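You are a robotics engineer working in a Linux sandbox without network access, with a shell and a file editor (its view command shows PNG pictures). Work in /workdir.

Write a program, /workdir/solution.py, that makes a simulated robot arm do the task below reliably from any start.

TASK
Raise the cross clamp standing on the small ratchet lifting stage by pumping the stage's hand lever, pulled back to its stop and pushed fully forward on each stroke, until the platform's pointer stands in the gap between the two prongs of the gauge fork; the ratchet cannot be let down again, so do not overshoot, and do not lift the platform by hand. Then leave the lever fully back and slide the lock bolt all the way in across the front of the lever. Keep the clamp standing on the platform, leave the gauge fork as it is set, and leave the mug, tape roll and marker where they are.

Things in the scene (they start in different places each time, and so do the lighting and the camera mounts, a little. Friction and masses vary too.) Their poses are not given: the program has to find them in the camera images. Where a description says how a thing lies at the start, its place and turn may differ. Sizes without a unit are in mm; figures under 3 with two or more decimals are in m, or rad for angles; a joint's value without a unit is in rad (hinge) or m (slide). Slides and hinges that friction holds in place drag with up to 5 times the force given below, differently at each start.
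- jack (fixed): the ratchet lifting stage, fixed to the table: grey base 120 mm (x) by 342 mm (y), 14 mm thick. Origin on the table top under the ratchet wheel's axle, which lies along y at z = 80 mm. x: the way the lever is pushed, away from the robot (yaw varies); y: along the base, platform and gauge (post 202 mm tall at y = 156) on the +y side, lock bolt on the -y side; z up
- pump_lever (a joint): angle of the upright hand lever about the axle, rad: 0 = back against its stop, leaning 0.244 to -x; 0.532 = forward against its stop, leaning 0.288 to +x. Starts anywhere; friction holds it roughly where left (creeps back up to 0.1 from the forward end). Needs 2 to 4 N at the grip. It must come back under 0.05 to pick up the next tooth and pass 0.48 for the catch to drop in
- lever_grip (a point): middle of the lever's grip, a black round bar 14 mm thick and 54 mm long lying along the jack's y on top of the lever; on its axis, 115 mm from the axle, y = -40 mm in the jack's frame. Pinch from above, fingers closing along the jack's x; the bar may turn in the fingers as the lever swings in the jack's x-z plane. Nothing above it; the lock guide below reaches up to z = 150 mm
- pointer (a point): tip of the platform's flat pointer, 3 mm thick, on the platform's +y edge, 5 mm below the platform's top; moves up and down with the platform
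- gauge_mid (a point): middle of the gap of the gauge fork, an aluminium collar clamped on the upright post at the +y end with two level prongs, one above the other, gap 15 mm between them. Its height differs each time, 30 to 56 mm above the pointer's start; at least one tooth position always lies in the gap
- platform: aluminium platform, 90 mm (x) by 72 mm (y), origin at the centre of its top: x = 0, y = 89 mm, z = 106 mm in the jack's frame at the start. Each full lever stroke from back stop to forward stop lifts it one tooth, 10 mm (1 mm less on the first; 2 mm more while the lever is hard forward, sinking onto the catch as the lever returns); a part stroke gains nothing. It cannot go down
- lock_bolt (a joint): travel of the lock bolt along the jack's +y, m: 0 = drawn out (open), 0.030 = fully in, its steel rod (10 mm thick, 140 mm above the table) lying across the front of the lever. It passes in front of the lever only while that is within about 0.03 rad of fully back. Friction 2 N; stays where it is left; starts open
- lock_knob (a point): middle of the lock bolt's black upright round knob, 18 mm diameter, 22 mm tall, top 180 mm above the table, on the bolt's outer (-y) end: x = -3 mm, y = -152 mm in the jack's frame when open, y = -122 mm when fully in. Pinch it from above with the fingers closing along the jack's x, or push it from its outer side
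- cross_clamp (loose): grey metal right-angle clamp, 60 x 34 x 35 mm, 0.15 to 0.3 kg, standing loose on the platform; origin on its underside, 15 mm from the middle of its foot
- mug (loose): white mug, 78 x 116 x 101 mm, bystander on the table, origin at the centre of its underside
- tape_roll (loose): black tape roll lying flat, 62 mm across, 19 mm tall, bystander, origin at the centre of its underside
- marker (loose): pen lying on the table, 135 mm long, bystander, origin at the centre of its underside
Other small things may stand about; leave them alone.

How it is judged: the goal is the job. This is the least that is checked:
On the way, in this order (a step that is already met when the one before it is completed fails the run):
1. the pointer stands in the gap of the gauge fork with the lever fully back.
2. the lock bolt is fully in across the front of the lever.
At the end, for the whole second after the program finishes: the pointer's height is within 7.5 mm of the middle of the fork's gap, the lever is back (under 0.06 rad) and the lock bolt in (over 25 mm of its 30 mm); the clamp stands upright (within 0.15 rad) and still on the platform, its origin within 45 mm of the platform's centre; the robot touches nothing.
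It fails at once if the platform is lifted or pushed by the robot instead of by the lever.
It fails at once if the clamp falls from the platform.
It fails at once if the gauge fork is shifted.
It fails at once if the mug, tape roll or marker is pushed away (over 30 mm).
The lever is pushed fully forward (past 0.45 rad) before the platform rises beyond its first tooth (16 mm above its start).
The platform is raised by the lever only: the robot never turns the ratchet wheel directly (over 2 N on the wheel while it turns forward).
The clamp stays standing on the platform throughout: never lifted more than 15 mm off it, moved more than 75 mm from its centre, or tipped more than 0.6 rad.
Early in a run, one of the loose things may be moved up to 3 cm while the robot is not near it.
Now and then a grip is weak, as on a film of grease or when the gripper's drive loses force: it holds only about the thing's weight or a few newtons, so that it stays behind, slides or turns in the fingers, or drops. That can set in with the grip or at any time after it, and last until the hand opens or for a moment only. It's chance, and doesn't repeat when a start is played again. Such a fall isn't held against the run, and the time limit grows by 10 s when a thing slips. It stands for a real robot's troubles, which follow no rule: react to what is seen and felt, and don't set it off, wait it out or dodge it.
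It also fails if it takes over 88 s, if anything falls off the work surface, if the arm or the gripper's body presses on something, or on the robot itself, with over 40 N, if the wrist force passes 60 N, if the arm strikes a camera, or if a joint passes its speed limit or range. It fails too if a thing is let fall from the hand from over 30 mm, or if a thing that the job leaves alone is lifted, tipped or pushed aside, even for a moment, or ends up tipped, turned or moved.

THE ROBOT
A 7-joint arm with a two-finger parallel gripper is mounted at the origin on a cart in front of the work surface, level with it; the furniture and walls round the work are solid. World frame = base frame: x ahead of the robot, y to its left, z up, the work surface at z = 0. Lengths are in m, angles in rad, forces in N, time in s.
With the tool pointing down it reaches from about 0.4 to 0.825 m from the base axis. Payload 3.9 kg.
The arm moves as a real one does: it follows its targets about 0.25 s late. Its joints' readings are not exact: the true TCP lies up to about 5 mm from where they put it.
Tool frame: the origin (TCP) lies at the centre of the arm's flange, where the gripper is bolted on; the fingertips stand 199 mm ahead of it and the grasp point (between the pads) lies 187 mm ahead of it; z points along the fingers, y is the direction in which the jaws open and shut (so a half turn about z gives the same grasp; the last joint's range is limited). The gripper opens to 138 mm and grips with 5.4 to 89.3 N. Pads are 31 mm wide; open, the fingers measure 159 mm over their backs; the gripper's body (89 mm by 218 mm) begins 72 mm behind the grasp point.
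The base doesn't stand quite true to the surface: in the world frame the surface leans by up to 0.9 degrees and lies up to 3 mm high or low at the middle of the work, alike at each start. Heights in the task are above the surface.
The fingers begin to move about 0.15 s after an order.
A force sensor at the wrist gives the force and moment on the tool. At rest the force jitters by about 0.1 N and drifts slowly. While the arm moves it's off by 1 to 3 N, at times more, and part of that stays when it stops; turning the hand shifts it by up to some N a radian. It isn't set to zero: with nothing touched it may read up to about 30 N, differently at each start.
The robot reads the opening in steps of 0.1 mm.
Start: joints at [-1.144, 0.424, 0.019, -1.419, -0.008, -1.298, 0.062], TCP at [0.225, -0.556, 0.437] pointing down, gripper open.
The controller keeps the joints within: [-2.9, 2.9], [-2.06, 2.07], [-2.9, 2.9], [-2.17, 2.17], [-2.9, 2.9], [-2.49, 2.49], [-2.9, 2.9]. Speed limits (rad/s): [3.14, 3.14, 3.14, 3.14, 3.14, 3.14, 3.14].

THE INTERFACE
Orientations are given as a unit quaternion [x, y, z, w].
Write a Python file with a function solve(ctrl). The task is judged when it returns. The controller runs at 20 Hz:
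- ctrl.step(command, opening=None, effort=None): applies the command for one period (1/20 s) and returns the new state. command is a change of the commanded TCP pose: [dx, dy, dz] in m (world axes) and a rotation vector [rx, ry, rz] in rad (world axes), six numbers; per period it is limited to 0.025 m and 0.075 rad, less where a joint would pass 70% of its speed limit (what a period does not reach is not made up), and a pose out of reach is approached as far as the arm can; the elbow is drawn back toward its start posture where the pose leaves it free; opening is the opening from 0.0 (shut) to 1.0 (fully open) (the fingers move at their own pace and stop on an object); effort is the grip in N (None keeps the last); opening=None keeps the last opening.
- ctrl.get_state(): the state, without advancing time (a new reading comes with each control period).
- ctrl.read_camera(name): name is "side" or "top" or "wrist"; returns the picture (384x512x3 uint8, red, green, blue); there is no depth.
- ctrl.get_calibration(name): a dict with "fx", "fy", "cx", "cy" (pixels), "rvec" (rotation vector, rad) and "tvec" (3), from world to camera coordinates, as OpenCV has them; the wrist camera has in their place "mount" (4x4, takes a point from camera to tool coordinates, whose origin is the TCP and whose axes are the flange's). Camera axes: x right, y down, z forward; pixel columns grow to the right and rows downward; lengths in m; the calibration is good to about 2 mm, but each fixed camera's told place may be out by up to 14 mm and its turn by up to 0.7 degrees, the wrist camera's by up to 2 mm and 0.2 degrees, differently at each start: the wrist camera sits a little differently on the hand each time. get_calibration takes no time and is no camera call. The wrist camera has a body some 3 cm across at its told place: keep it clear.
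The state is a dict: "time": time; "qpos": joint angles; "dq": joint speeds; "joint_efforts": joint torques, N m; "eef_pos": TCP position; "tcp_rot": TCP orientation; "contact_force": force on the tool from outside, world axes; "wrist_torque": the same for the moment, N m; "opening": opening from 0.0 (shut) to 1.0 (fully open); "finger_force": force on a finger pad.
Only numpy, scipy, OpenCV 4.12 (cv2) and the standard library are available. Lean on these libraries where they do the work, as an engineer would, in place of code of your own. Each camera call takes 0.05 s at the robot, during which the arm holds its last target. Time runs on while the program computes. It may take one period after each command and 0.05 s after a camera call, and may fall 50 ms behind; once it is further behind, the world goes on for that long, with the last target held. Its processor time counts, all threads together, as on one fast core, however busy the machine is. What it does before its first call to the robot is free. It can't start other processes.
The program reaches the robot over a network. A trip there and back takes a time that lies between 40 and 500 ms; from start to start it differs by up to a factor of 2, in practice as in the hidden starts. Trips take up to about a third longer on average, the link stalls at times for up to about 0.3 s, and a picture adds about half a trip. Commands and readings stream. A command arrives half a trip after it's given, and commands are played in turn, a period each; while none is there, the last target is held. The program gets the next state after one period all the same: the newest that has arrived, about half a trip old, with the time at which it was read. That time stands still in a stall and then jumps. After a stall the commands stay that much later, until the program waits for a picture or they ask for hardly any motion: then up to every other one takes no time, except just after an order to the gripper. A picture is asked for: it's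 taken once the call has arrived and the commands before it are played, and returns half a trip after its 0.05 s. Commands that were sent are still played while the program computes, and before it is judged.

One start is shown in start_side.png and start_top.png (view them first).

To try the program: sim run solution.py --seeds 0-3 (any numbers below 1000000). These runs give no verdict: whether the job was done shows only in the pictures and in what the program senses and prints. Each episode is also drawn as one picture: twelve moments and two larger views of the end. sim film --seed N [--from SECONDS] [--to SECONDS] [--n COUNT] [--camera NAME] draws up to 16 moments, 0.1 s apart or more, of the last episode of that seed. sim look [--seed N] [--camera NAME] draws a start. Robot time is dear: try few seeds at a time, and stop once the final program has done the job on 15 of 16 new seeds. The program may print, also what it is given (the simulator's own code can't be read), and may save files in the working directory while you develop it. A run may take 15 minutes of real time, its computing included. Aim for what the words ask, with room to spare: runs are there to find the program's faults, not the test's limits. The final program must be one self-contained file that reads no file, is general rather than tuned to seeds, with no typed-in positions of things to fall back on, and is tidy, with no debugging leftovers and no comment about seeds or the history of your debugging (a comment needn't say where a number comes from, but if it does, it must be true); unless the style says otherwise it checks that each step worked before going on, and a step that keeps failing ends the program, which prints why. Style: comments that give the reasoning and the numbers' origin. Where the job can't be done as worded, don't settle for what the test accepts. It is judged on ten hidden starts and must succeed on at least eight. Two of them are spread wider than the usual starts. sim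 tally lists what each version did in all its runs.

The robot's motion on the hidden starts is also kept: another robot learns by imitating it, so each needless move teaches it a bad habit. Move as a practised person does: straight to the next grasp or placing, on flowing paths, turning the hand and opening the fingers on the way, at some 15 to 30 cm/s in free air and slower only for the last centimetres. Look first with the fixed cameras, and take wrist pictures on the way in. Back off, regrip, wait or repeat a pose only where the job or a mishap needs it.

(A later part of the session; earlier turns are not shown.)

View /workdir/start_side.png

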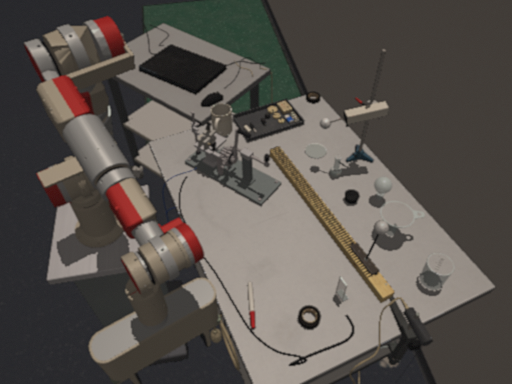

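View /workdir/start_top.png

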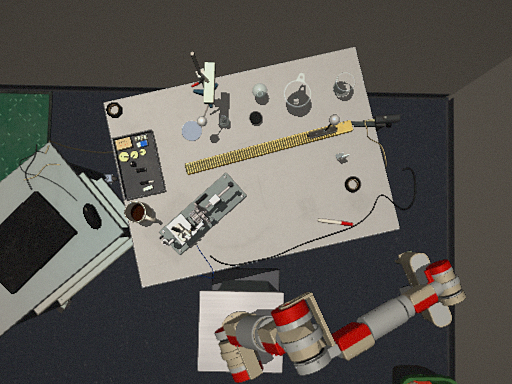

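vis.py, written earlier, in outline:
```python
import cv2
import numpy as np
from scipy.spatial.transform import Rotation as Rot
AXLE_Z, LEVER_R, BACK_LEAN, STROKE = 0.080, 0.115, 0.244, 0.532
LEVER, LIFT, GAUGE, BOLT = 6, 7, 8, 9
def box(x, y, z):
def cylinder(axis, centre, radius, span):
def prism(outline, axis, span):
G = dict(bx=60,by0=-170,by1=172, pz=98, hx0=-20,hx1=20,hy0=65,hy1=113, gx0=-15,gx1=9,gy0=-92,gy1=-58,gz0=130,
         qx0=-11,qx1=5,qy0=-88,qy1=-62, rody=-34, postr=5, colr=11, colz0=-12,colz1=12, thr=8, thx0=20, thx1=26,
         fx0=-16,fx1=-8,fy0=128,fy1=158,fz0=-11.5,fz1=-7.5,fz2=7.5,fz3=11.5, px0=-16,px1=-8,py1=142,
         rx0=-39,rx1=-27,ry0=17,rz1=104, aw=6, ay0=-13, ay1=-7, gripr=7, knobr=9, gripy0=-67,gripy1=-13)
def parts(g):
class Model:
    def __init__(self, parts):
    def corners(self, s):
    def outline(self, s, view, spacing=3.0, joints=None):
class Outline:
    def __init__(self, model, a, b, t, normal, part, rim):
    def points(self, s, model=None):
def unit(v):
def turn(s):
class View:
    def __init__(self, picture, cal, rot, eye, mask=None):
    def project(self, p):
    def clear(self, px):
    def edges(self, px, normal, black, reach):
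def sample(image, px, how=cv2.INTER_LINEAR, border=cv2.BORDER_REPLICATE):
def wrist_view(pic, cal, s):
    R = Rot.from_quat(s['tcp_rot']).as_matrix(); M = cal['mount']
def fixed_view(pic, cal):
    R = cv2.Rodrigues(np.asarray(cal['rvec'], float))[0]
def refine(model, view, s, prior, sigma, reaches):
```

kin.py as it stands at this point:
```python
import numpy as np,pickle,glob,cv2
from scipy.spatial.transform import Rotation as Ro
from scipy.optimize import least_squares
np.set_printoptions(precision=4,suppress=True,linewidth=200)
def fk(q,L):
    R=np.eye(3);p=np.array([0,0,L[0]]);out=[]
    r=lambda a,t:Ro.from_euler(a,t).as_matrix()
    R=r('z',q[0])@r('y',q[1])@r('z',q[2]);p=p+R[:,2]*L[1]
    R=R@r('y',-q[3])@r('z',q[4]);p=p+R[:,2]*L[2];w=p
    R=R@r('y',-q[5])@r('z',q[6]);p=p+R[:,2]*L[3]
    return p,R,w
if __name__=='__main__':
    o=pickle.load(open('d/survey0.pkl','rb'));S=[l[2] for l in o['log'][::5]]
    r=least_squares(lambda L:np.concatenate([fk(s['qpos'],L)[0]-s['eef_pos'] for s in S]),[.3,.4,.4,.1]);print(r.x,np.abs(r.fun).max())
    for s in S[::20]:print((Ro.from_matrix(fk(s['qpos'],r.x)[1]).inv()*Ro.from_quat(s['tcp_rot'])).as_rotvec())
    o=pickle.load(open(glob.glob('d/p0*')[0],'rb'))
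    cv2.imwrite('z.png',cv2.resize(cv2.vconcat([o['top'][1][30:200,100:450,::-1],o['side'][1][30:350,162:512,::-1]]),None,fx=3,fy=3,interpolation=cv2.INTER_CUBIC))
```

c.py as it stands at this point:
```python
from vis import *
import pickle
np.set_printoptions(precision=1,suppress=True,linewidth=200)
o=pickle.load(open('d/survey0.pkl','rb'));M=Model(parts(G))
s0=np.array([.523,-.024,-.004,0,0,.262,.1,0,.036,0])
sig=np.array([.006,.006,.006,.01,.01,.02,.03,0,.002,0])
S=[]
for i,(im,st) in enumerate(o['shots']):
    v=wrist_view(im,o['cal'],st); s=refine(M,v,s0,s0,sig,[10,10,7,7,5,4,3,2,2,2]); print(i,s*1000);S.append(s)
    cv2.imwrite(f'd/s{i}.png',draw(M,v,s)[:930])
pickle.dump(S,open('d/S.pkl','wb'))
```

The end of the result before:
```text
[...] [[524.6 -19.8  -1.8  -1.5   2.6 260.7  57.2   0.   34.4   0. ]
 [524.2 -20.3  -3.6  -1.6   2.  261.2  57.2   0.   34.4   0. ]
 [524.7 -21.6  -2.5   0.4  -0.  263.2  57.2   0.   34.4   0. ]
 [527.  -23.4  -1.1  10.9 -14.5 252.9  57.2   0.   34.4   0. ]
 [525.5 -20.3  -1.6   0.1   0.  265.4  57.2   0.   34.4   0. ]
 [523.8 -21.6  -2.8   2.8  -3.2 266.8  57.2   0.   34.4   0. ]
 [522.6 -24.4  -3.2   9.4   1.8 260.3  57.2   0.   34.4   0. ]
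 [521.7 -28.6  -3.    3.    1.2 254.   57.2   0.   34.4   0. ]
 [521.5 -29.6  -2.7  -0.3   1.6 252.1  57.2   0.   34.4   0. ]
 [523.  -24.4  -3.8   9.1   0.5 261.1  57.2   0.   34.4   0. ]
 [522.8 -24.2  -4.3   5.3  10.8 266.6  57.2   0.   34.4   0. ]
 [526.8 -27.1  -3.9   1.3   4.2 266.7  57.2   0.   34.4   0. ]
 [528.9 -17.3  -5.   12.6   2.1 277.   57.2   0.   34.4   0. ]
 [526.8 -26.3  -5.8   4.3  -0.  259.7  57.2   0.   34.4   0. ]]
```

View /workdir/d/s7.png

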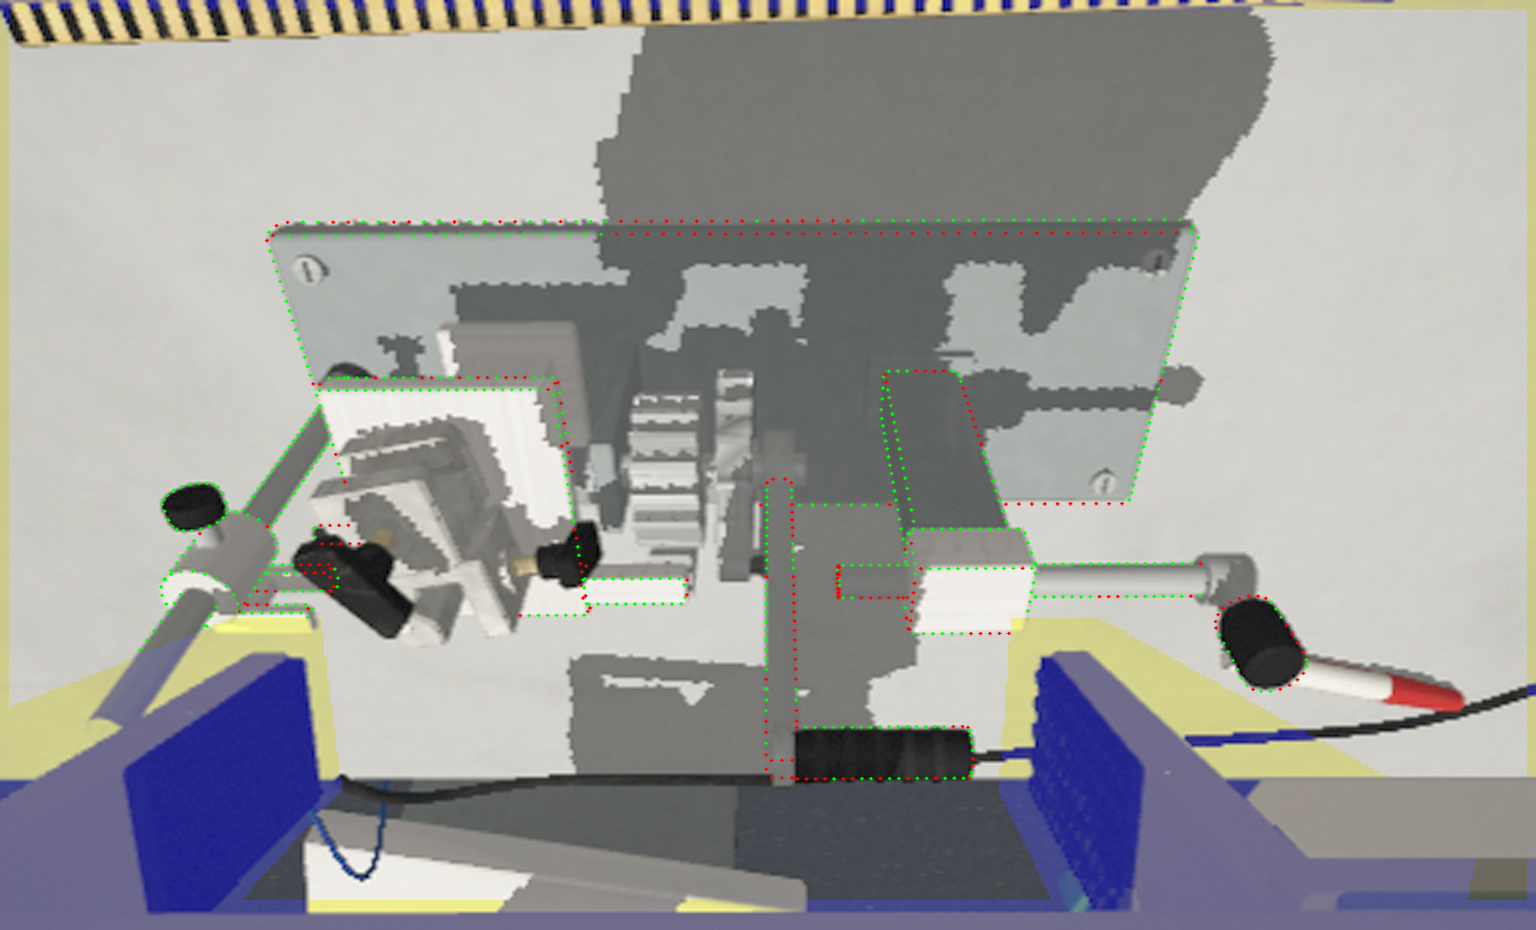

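```bash
cd /workdir; (for s in $(seq 24 79); do f=$(sim look --seed $s --camera top | awk '{print $2}'); mv $f tops/t$s.png; done)
sed -i 's/^G = dict(.*/G = dict(bx=60,by0=-171,by1=171, pz=98, hx0=-20,hx1=20,hy0=65,hy1=113, gx0=-16,gx1=10,gy0=-90.5,gy1=-55.5,gz0=130,/; s/^         qx0=.*/         qx0=-13,qx1=7,qy0=-87,qy1=-58, rody=-34, postr=5, colr=11, colz0=-15,colz1=15, thr=8, thx0=19.5, thx1=26,/; s/^         fx0=.*/         fx0=-16,fx1=-8,fy0=128,fy1=158,fz0=-12,fz1=-7.5,fz2=7.5,fz3=12, px0=-15.5,px1=-9.5,py1=143,/; s/^         rx0=.*/         rx0=-40,rx1=-28.5,ry0=17.5,rz1=106, aw=5, ay0=-19.5, ay1=-12, gripr=7, knobr=9, gripy0=-67,gripy1=-19)/' vis.py
cat >> vis.py <<'E'

def contrast(view, inner, outer, black):
    a, b = sample(view.grey, inner), sample(view.grey, outer)
    c = (b - a) / ((a + b) / 2 + 15)
    c = np.where(black, 3 * c / (np.abs(c) + 0.5), np.abs(c) / (np.abs(c) + 0.15))
    return (c * view.clear(inner)).mean(-1)

def search(model, view, s, places, spacing, width):
    o = model.outline(s, view, spacing, joints=(0, LIFT, BOLT))
    p = o.points(s)
    across = np.c_[o.normal / view.focal, np.zeros(len(p))] @ view.rot.T * ((p - view.eye) @ view.rot[:, 2:]) * width
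    pairs = (np.stack([p - across, p + across]) - s[:3]) @ turn(s)
    scores = np.empty(len(places))
    for yaw in np.unique(places[:, 2]):
        m = places[:, 2] == yaw
        shift = np.c_[places[m, :2], np.full(m.sum(), s[2])]
        c = ((pairs @ cv2.Rodrigues(np.array([0, 0, yaw]))[0].T - view.eye) @ view.rot).astype(np.float32)[:, None] + (shift @ view.rot).astype(np.float32)[:, None]
        px = c[..., :2] / c[..., 2:] * view.focal.astype(np.float32) + view.centre.astype(np.float32)
        scores[m] = contrast(view, px[0], px[1], o.black)
    return scores

def scan(model, view, s, joint, values, width=1.5):
    s = s.copy(); s[joint] = np.mean(values)
    o = model.outline(s, view, 2.0, joints=(joint,))
    px = []
    for s[joint] in values:
        px.append(view.project(o.points(s)))
    px = np.array(px)
    return contrast(view, px - width * o.normal, px + width * o.normal, o.black)

def agreement(model, view, s, joints=None):
    o = model.outline(s, view, joints=joints)
    offset, strength = view.edges(view.project(o.points(s)), o.normal, o.black, 2)
    return np.mean(strength / (1 + (offset / 0.7) ** 2))

def find_top(model, view):
    spot = cv2.GaussianBlur(np.log(view.grey + 15), (0, 0), 1.2)
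    depth = cv2.morphologyEx(spot, cv2.MORPH_BLACKHAT, np.ones((9, 9), np.uint8))
    rows, cols = np.nonzero((spot <= cv2.erode(spot, np.ones((3, 3), np.uint8))) & (depth > 0.35))
    rays = np.c_[(np.c_[cols, rows] - view.centre) / view.focal, np.ones(len(rows))] @ view.rot.T
    knobs = (view.eye + rays * ((0.175 - view.eye[2]) / rays[:, 2:]))[:, :2]
    r=np.linalg.norm(knobs, axis=1)
    knobs = knobs[(knobs[:, 0] > 0.2) & (r>0.3)&(r < 0.95)]
    yaws = np.radians(np.arange(-80, 81, 2))
    places = np.array([(x - 0.152 * np.sin(a) + 0.003 * np.cos(a), y + 0.152 * np.cos(a) + 0.003 * np.sin(a), a) for x, y in knobs for a in yaws])
    s = np.array([*view.eye[:2], 0, 0, 0, 0, STROKE / 2, 0, 0.043, 0])
    scores = search(model, view, s, places, 3, 1.5)
    sk=scores.reshape(len(knobs),-1); order=np.argsort(-sk.max(1))
    s[[0, 1, 5]] = places[np.argmax(scores)]
    v=np.linspace(0,STROKE,15); s[LEVER]=v[np.argmax(scan(model,view,s,LEVER,v))]
    s = refine(model, view, s, s, np.array([.01, .01, 0, 0, 0, .05, .1, 0, 0, 0]), (3, 2, 2))
    return s, (len(knobs), sk.max(1)[order[:3]], agreement(model,view,s))
E
cat > c.py <<'E'
from vis import *
import pickle,glob,time
np.set_printoptions(precision=3,suppress=True,linewidth=200)
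cal=pickle.load(open(glob.glob('d/p0*')[0],'rb'))['top'][0];M=Model(parts(G));T=[]
for i in range(80):
    v=fixed_view(cv2.imread(f'tops/t{i}.png')[:,:,::-1],cal);t=time.time();s,info=find_top(M,v)
    g=s[:3]+turn(s)@[0,-.044,0];k=s[:3]+turn(s)@[0,-.152,0]
    print(i,s[[0,1,5,6]],info,round(time.time()-t,2),'q7',np.array([np.arctan2(p[1],p[0])-s[5]-1.571 for p in(g,k)]))
    c=(v.project(s[:3])*2).astype(int);T.append(draw(M,v,s,2)[c[1]-90:c[1]+90,c[0]-110:c[0]+110])
cv2.imwrite('z.png',cv2.vconcat([cv2.hconcat(T[i*8:i*8+8]) for i in range(10)]))
E
python3 c.py
cat > kin.py <<'E'
import numpy as np,pickle
from scipy.spatial.transform import Rotation as Ro
np.set_printoptions(precision=3,suppress=True,linewidth=200)
def Rs(q):
    R=np.eye(3);o=[R]
    for a,t in zip('zyzyzyz',q*[1,1,1,-1,1,-1,1]):R=R@Ro.from_euler(a,t).as_matrix();o.append(R)
    return o
o=pickle.load(open('d/survey0.pkl','rb'));S=[l[2] for l in o['log'][::3]]
A=np.vstack([np.hstack([R[:,[0,2]] for R in Rs(s['qpos'])]) for s in S]);b=np.concatenate([s['eef_pos'] for s in S])
x=np.linalg.lstsq(A,b,rcond=1e-7)[0];print(x.reshape(-1,2),np.abs(A@x-b).max())
import scipy.signal
for i in range(60,125):print(i,round(o['log'][i][2]['time'],3),o['log'][i][2]['dq'])
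E
python3 kin.py
```

View /workdir/z.png

```text
0 [ 0.53  -0.025  0.248  0.078] (118, array([0.687, 0.6  , 0.595]), np.float64(0.5067540813080411)) 0.7 q7 [-1.943 -2.114]
1 [0.558 0.077 0.345 0.244] (142, array([0.772, 0.594, 0.584]), np.float64(0.5709488346943427)) 0.78 q7 [-1.854 -2.024]
2 [ 0.538 -0.142  0.321  0.197] (141, array([0.659, 0.649, 0.596]), np.float64(0.4657515884684738)) 0.76 q7 [-2.213 -2.347]
3 [ 0.598 -0.079  0.274  0.343] (128, array([0.678, 0.593, 0.585]), np.float64(0.5416321051800597)) 0.64 q7 [-2.04  -2.183]
4 [0.504 0.031 0.313 0.334] (138, array([0.687, 0.592, 0.584]), np.float64(0.4574363697246597)) 0.77 q7 [-1.906 -2.088]
5 [ 0.548 -0.152  0.701  0.258] (132, array([0.707, 0.567, 0.566]), np.float64(0.47148189788695294)) 0.7 q7 [-2.583 -2.665]
6 [0.517 0.009 0.297 0.408] (107, array([0.602, 0.556, 0.536]), np.float64(0.44754530173459106)) 0.6 q7 [-1.93  -2.106]
7 [0.515 0.018 0.377 0.123] (138, array([0.679, 0.585, 0.581]), np.float64(0.5155709240896003)) 0.76 q7 [-1.992 -2.162]
8 [0.485 0.021 0.579 0.259] (143, array([0.74 , 0.576, 0.564]), np.float64(0.540944740110129)) 0.78 q7 [-2.181 -2.335]
9 [0.523 0.008 0.697 0.368] (148, array([0.729, 0.575, 0.559]), np.float64(0.44545433802675116)) 0.78 q7 [-2.315 -2.442]
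10 [0.49  0.045 0.679 0.116] (96, array([0.706, 0.539, 0.526]), np.float64(0.47633492388995247)) 0.4 q7 [-2.23  -2.375]
11 [ 0.519 -0.102  0.344  0.337] (133, array([0.669, 0.646, 0.625]), np.float64(0.46374881671315166)) 0.63 q7 [-2.177 -2.321]
12 [ 0.541 -0.105  0.659  0.315] (138, array([0.695, 0.57 , 0.555]), np.float64(0.43715354269172146)) 0.66 q7 [-2.471 -2.571]
13 [ 0.544 -0.072  0.679  0.165] (90, array([0.602, 0.544, 0.527]), np.float64(0.49039388532331235)) 0.49 q7 [-2.434 -2.539]
14 [ 0.462 -0.11   0.311  0.395] (126, array([0.684, 0.571, 0.561]), np.float64(0.48361205493498016)) 0.63 q7 [-2.19  -2.346]
15 [ 0.53  -0.084  0.379  0.202] (102, array([0.665, 0.511, 0.508]), np.float64(0.4785003164657238)) 0.53 q7 [-2.175 -2.317]
16 [0.474 0.042 0.715 0.137] (148, array([0.683, 0.58 , 0.569]), np.float64(0.4610490474743238)) 0.76 q7 [-2.269 -2.412]
17 [ 0.52  -0.09   0.576  0.421] (98, array([0.667, 0.529, 0.525]), np.float64(0.46921559894542264)) 0.56 q7 [-2.376 -2.493]
18 [0.51  0.119 0.428 0.368] (131, array([0.745, 0.629, 0.613]), np.float64(0.4717802763282642)) 0.73 q7 [-1.85  -2.032]
19 [0.521 0.077 0.296 0.092] (109, array([0.641, 0.571, 0.535]), np.float64(0.49217742700524797)) 0.6 q7 [-1.801 -1.987]
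20 [0.481 0.081 0.652 0.386] (91, array([0.68 , 0.583, 0.582]), np.float64(0.45215151215513066)) 0.53 q7 [-2.132 -2.292]
21 [0.472 0.018 0.279 0.306] (119, array([0.722, 0.512, 0.511]), np.float64(0.4930601074860649)) 0.6 q7 [-1.901 -2.095]
22 [ 0.508 -0.091  0.507  0.133] (144, array([0.655, 0.571, 0.57 ]), np.float64(0.4415067527874869)) 0.72 q7 [-2.317 -2.445]
23 [0.505 0.072 0.277 0.056] (116, array([0.7  , 0.61 , 0.592]), np.float64(0.5068397538205326)) 0.52 q7 [-1.791 -1.983]
24 [ 0.521 -0.048  0.658  0.363] (142, array([0.664, 0.603, 0.601]), np.float64(0.5304376882851076)) 0.77 q7 [-2.379 -2.497]
25 [ 0.524 -0.027  0.419  0.188] (46, array([0.628, 0.585, 0.561]), np.float64(0.4384564482635751)) 0.29 q7 [-2.114 -2.267]
26 [0.471 0.071 0.567 0.452] (120, array([0.668, 0.574, 0.562]), np.float64(0.4913695900031942)) 0.66 q7 [-2.07  -2.241]
27 [ 0.517 -0.019  0.714  0.353] (146, array([0.674, 0.579, 0.571]), np.float64(0.503966798845465)) 0.81 q7 [-2.381 -2.499]
28 [ 0.533 -0.079  0.755  0.391] (132, array([0.693, 0.587, 0.573]), np.float64(0.5408942814869423)) 0.64 q7 [-2.521 -2.615]
29 [ 0.497 -0.069  0.359  0.281] (137, array([0.703, 0.581, 0.565]), np.float64(0.5378029360282971)) 0.71 q7 [-2.141 -2.296]
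30 [ 0.508 -0.065  0.525  0.113] (103, array([0.705, 0.572, 0.541]), np.float64(0.46674532313410605)) 0.59 q7 [-2.289 -2.421]
31 [0.516 0.041 0.585 0.086] (144, array([0.623, 0.568, 0.568]), np.float64(0.4444873513196864)) 0.77 q7 [-2.148 -2.298]
32 [0.516 0.038 0.322 0.166] (137, array([0.687, 0.579, 0.577]), np.float64(0.5042928465715102)) 0.75 q7 [-1.9   -2.079]
33 [ 0.487 -0.16   0.491  0.125] (114, array([0.724, 0.619, 0.574]), np.float64(0.4431189781105501)) 0.62 q7 [-2.435 -2.546]
34 [0.5   0.048 0.602 0.085] (76, array([0.654, 0.515, 0.512]), np.float64(0.5287234079192994)) 0.44 q7 [-2.151 -2.305]
35 [0.512 0.03  0.688 0.311] (83, array([0.657, 0.526, 0.52 ]), np.float64(0.5042901800408812)) 0.49 q7 [-2.267 -2.403]
36 [0.483 0.052 0.541 0.178] (117, array([0.674, 0.566, 0.566]), np.float64(0.4288380522373263)) 0.68 q7 [-2.085 -2.251]
37 [0.501 0.125 0.367 0.323] (144, array([0.652, 0.631, 0.606]), np.float64(0.46224901299307003)) 0.79 q7 [-1.776 -1.968]
38 [ 0.545 -0.079  0.394  0.073] (125, array([0.654, 0.57 , 0.567]), np.float64(0.46102874404485483)) 0.67 q7 [-2.175 -2.313]
39 [0.461 0.078 0.35  0.414] (136, array([0.728, 0.599, 0.593]), np.float64(0.4865727259106539)) 0.66 q7 [-1.845 -2.047]
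40 [ 0.567 -0.092  0.287  0.3  ] (121, array([0.697, 0.579, 0.562]), np.float64(0.4728049429969422)) 0.64 q7 [-2.086 -2.23 ]
41 [ 0.521 -0.059  0.35   0.287] (107, array([0.678, 0.578, 0.563]), np.float64(0.47035001678278954)) 0.48 q7 [-2.107 -2.26 ]
42 [0.5   0.036 0.3   0.387] (94, array([0.647, 0.543, 0.533]), np.float64(0.4649843623988086)) 0.45 q7 [-1.883 -2.069]
43 [0.537 0.001 0.344 0.088] (135, array([0.69 , 0.565, 0.556]), np.float64(0.48305217697682473)) 0.6 q7 [-1.989 -2.152]
44 [ 0.538 -0.077  0.606  0.095] (118, array([0.725, 0.625, 0.589]), np.float64(0.5066571525739717)) 0.61 q7 [-2.375 -2.49 ]
45 [0.471 0.096 0.671 0.082] (127, array([0.74 , 0.627, 0.626]), np.float64(0.47856046637834476)) 0.71 q7 [-2.119 -2.282]
46 [ 0.582 -0.187  0.541  0.293] (129, array([0.759, 0.57 , 0.568]), np.float64(0.5193531550137401)) 0.68 q7 [-2.467 -2.559]
47 [0.515 0.01  0.538 0.421] (132, array([0.743, 0.597, 0.589]), np.float64(0.4944460374265894)) 0.7 q7 [-2.16  -2.309]
48 [0.458 0.092 0.761 0.151] (135, array([0.736, 0.592, 0.589]), np.float64(0.4876104951822583)) 0.73 q7 [-2.21  -2.364]
49 [ 0.491 -0.101  0.703  0.097] (111, array([0.685, 0.546, 0.544]), np.float64(0.4912648221968145)) 0.56 q7 [-2.528 -2.627]
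50 [ 0.524 -0.058  0.719  0.215] (152, array([0.685, 0.599, 0.592]), np.float64(0.47534173006716857)) 0.79 q7 [-2.454 -2.56 ]
51 [0.511 0.044 0.47  0.255] (158, array([0.762, 0.604, 0.604]), np.float64(0.5487510806343521)) 0.93 q7 [-2.032 -2.197]
52 [0.484 0.074 0.556 0.204] (97, array([0.671, 0.579, 0.573]), np.float64(0.477095056977706)) 0.53 q7 [-2.054 -2.223]
53 [0.474 0.065 0.695 0.219] (137, array([0.738, 0.597, 0.561]), np.float64(0.48612727973225933)) 0.64 q7 [-2.204 -2.356]
54 [ 0.518 -0.045  0.533  0.323] (85, array([0.646, 0.552, 0.533]), np.float64(0.4879384615021331)) 0.52 q7 [-2.256 -2.391]
55 [ 0.545 -0.075  0.419  0.45 ] (141, array([0.77 , 0.58 , 0.576]), np.float64(0.5100801126478923)) 0.66 q7 [-2.192 -2.329]
56 [0.463 0.131 0.374 0.241] (118, array([0.727, 0.631, 0.61 ]), np.float64(0.5103193350498002)) 0.65 q7 [-1.758 -1.964]
57 [0.471 0.105 0.342 0.41 ] (155, array([0.722, 0.626, 0.622]), np.float64(0.45702980693028356)) 0.76 q7 [-1.782 -1.985]
58 [ 0.494 -0.017  0.278  0.375] (73, array([0.613, 0.523, 0.507]), np.float64(0.4547007094032093)) 0.36 q7 [-1.965 -2.144]
59 [0.465 0.105 0.441 0.201] (129, array([0.707, 0.584, 0.565]), np.float64(0.5010028547636651)) 0.51 q7 [-1.878 -2.073]
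60 [0.507 0.071 0.47  0.454] (95, array([0.665, 0.554, 0.543]), np.float64(0.463470877354123)) 0.45 q7 [-1.981 -2.153]
61 [ 0.607 -0.115  0.27   0.389] (140, array([0.768, 0.598, 0.576]), np.float64(0.5524815620516579)) 0.75 q7 [-2.09  -2.224]
62 [ 0.495 -0.08   0.343  0.088] (155, array([0.714, 0.582, 0.581]), np.float64(0.5091278866220924)) 0.79 q7 [-2.148 -2.302]
63 [ 0.499 -0.029  0.534  0.295] (91, array([0.599, 0.525, 0.518]), np.float64(0.4712466723235309)) 0.54 q7 [-2.233 -2.376]
64 [ 0.495 -0.132  0.401  0.286] (138, array([0.632, 0.579, 0.573]), np.float64(0.47888652434491175)) 0.81 q7 [-2.296 -2.428]
65 [0.484 0.09  0.723 0.136] (111, array([0.719, 0.603, 0.593]), np.float64(0.4979229427780335)) 0.63 q7 [-2.185 -2.336]
66 [ 0.518 -0.023  0.448  0.412] (134, array([0.648, 0.568, 0.566]), np.float64(0.5293188074913731)) 0.77 q7 [-2.135 -2.287]
67 [0.498 0.027 0.603 0.381] (137, array([0.726, 0.608, 0.581]), np.float64(0.4618756587869898)) 0.8 q7 [-2.191 -2.34 ]
68 [0.486 0.041 0.357 0.42 ] (66, array([0.691, 0.607, 0.542]), np.float64(0.4833006152322865)) 0.4 q7 [-1.929 -2.114]
69 [0.498 0.004 0.603 0.342] (116, array([0.647, 0.541, 0.54 ]), np.float64(0.49303774688449203)) 0.65 q7 [-2.236 -2.379]
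70 [0.517 0.083 0.456 0.198] (63, array([0.684, 0.562, 0.555]), np.float64(0.5159288648188572)) 0.44 q7 [-1.946 -2.119]
71 [ 0.53  -0.114  0.476  0.307] (72, array([0.617, 0.541, 0.513]), np.float64(0.4373603022428151)) 0.47 q7 [-2.319 -2.441]
72 [0.52  0.047 0.604 0.112] (83, array([0.645, 0.53 , 0.523]), np.float64(0.4660177470725626)) 0.49 q7 [-2.155 -2.303]
73 [0.502 0.009 0.403 0.305] (142, array([0.764, 0.586, 0.571]), np.float64(0.4855923022228024)) 0.76 q7 [-2.036 -2.204]
74 [ 0.496 -0.159  0.717  0.261] (109, array([0.77 , 0.605, 0.571]), np.float64(0.5342965465674239)) 0.64 q7 [-2.639 -2.718]
75 [ 0.538 -0.137  0.588  0.386] (151, array([0.729, 0.572, 0.565]), np.float64(0.46435425331664976)) 0.82 q7 [-2.459 -2.56 ]
76 [ 0.6   -0.115  0.284  0.344] (88, array([0.756, 0.593, 0.567]), np.float64(0.5432128359555115)) 0.49 q7 [-2.106 -2.241]
77 [0.45  0.333 0.073 0.281] (115, array([0.621, 0.613, 0.59 ]), np.float64(0.21849708265985895)) 0.65 q7 [-1.077 -1.27 ]
78 [0.458 0.135 0.655 0.26 ] (144, array([0.738, 0.609, 0.59 ]), np.float64(0.5344941408116339)) 0.78 q7 [-2.022 -2.199]
79 [0.519 0.024 0.24  0.365] (81, array([0.671, 0.538, 0.535]), np.float64(0.44704480530073715)) 0.48 q7 [-1.847 -2.031]
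[[-0.022  0.229]
 [ 0.073  0.229]
 [ 0.218  0.142]
 [-0.155  0.142]
 [-0.042  0.206]
 [ 0.227  0.206]
 [-0.004 -0.016]
 [ 0.002 -0.016]] 0.03984299697996624
60 3.283 [ 0.01   0.002 -0.013  0.002  0.008 -0.001 -0.008]
61 3.325 [ 0.01  -0.    -0.01   0.002  0.006 -0.    -0.004]
62 3.375 [ 0.014  0.001 -0.017 -0.001  0.006 -0.003  0.   ]
63 3.433 [ 0.026  0.    -0.019 -0.     0.009  0.003  0.001]
64 3.45 [ 0.031  0.003 -0.021  0.002  0.009  0.001  0.001]
65 3.5 [ 0.043  0.001 -0.024 -0.001  0.014  0.005  0.077]
66 3.583 [ 0.047 -0.009 -0.012 -0.167  0.017  0.146  0.139]
67 3.633 [ 0.195 -0.062 -0.148 -0.266  0.032  0.099  0.167]
68 3.675 [ 0.245 -0.102 -0.154 -0.275  0.01   0.134  0.211]
69 3.742 [ 0.316 -0.126  0.027 -0.324  0.068  0.162  0.209]
70 3.783 [ 0.306 -0.125  0.091 -0.321  0.033  0.182  0.262]
71 3.825 [ 0.311 -0.124  0.115 -0.316  0.019  0.218  0.268]
72 3.875 [ 0.418 -0.094 -0.049 -0.265  0.13   0.236  0.182]
73 3.933 [ 0.417 -0.086 -0.003 -0.231  0.     0.161  0.233]
74 3.983 [ 0.207 -0.074 -0.019 -0.191 -0.031  0.156  0.074]
75 4.017 [ 0.094 -0.052 -0.043 -0.143 -0.049  0.094  0.029]
76 4.058 [ 0.081 -0.037 -0.039 -0.117  0.023  0.066  0.196]
77 4.133 [ 0.086 -0.021 -0.037 -0.066 -0.005  0.012  0.067]
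78 4.183 [ 0.046 -0.01  -0.053 -0.034 -0.002  0.048  0.031]
79 4.233 [ 0.033 -0.002 -0.064 -0.023  0.004  0.036  0.03 ]
80 4.617 [ 0.017 -0.001 -0.024  0.001  0.008 -0.    -0.001]
81 4.658 [ 0.014  0.001 -0.018  0.002  0.005  0.004  0.003]
82 4.708 [ 0.011  0.    -0.012 -0.     0.006  0.002  0.001]
83 4.758 [ 0.006 -0.    -0.008  0.001  0.003  0.    -0.011]
84 4.792 [ 0.004 -0.    -0.004  0.002  0.013 -0.002 -0.018]
85 4.85 [-0.003 -0.    -0.015 -0.002  0.053 -0.002 -0.06 ]
86 4.9 [-0.037 -0.001  0.     0.001  0.116  0.002 -0.111]
87 4.925 [-0.067  0.002  0.003  0.007  0.161 -0.011 -0.148]
88 5.0 [-0.205  0.112  0.001  0.109  0.316 -0.212 -0.301]
89 5.067 [-0.329  0.163  0.001  0.191  0.451 -0.197 -0.431]
90 5.108 [-0.392  0.202 -0.001  0.232  0.524 -0.256 -0.493]
91 5.158 [-0.455  0.242 -0.004  0.269  0.583 -0.285 -0.542]
92 5.208 [-0.497  0.27   0.028  0.294  0.593 -0.277 -0.549]
93 5.258 [-0.498  0.285  0.06   0.315  0.596 -0.405 -0.532]
94 5.308 [-0.477  0.272  0.068  0.29   0.546 -0.396 -0.48 ]
95 5.358 [-0.446  0.244  0.065  0.261  0.468 -0.337 -0.405]
96 5.408 [-0.416  0.198  0.059  0.208  0.37  -0.285 -0.318]
97 5.458 [-0.211  0.163 -0.177  0.178  0.28  -0.207 -0.256]
98 5.508 [-0.151  0.108 -0.115  0.136 -0.044 -0.228 -0.143]
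99 5.55 [-0.13   0.09   0.035  0.125  0.15  -0.154 -0.083]
100 5.6 [-0.03   0.062  0.123  0.081  0.221 -0.11  -0.035]
101 5.65 [-0.027  0.045  0.173  0.062  0.113 -0.09  -0.08 ]
102 6.017 [-0.071  0.005  0.011  0.006  0.008  0.001  0.01 ]
103 6.067 [-0.062  0.002  0.005  0.003  0.01  -0.005  0.003]
104 6.125 [-0.049  0.     0.002  0.003  0.006 -0.003 -0.002]
105 6.175 [-0.027  0.001 -0.017  0.001  0.002  0.001  0.005]
106 6.233 [-0.023  0.004 -0.007  0.005  0.001 -0.012  0.004]
107 6.283 [-0.024  0.013 -0.002  0.006  0.069 -0.035  0.002]
108 6.333 [-0.028  0.031 -0.001  0.01   0.132 -0.067 -0.007]
109 6.358 [-0.029  0.041  0.     0.013  0.155 -0.086 -0.065]
110 6.425 [-0.044  0.059  0.019  0.008  0.177 -0.105 -0.061]
111 6.475 [-0.079  0.072  0.06   0.021  0.247 -0.14  -0.087]
112 6.525 [-0.098  0.095  0.087  0.025  0.308 -0.175 -0.103]
113 6.575 [-0.109  0.114  0.097  0.023  0.345 -0.204 -0.112]
114 6.625 [-0.153  0.127  0.1    0.03   0.473 -0.234 -0.178]
115 6.683 [-0.188  0.127  0.096  0.022  0.357 -0.23  -0.115]
116 6.725 [-0.176  0.123  0.081  0.017  0.343 -0.212 -0.106]
117 6.775 [-0.159  0.108  0.065  0.014  0.304 -0.184 -0.089]
118 6.817 [-0.134  0.089  0.048  0.008  0.259 -0.16  -0.072]
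119 6.875 [-0.104  0.061  0.03   0.008  0.185 -0.112 -0.054]
120 6.925 [-0.086  0.04   0.004  0.008  0.132 -0.081 -0.036]
121 6.975 [-0.076  0.026 -0.004  0.003  0.083 -0.058 -0.021]
122 7.025 [-0.103  0.019  0.064  0.005  0.079 -0.037 -0.019]
123 7.033 [-0.097  0.017  0.06   0.006  0.063 -0.029 -0.016]
124 7.417 [ 0.033 -0.002  0.014  0.001 -0.002 -0.001 -0.   ]
```

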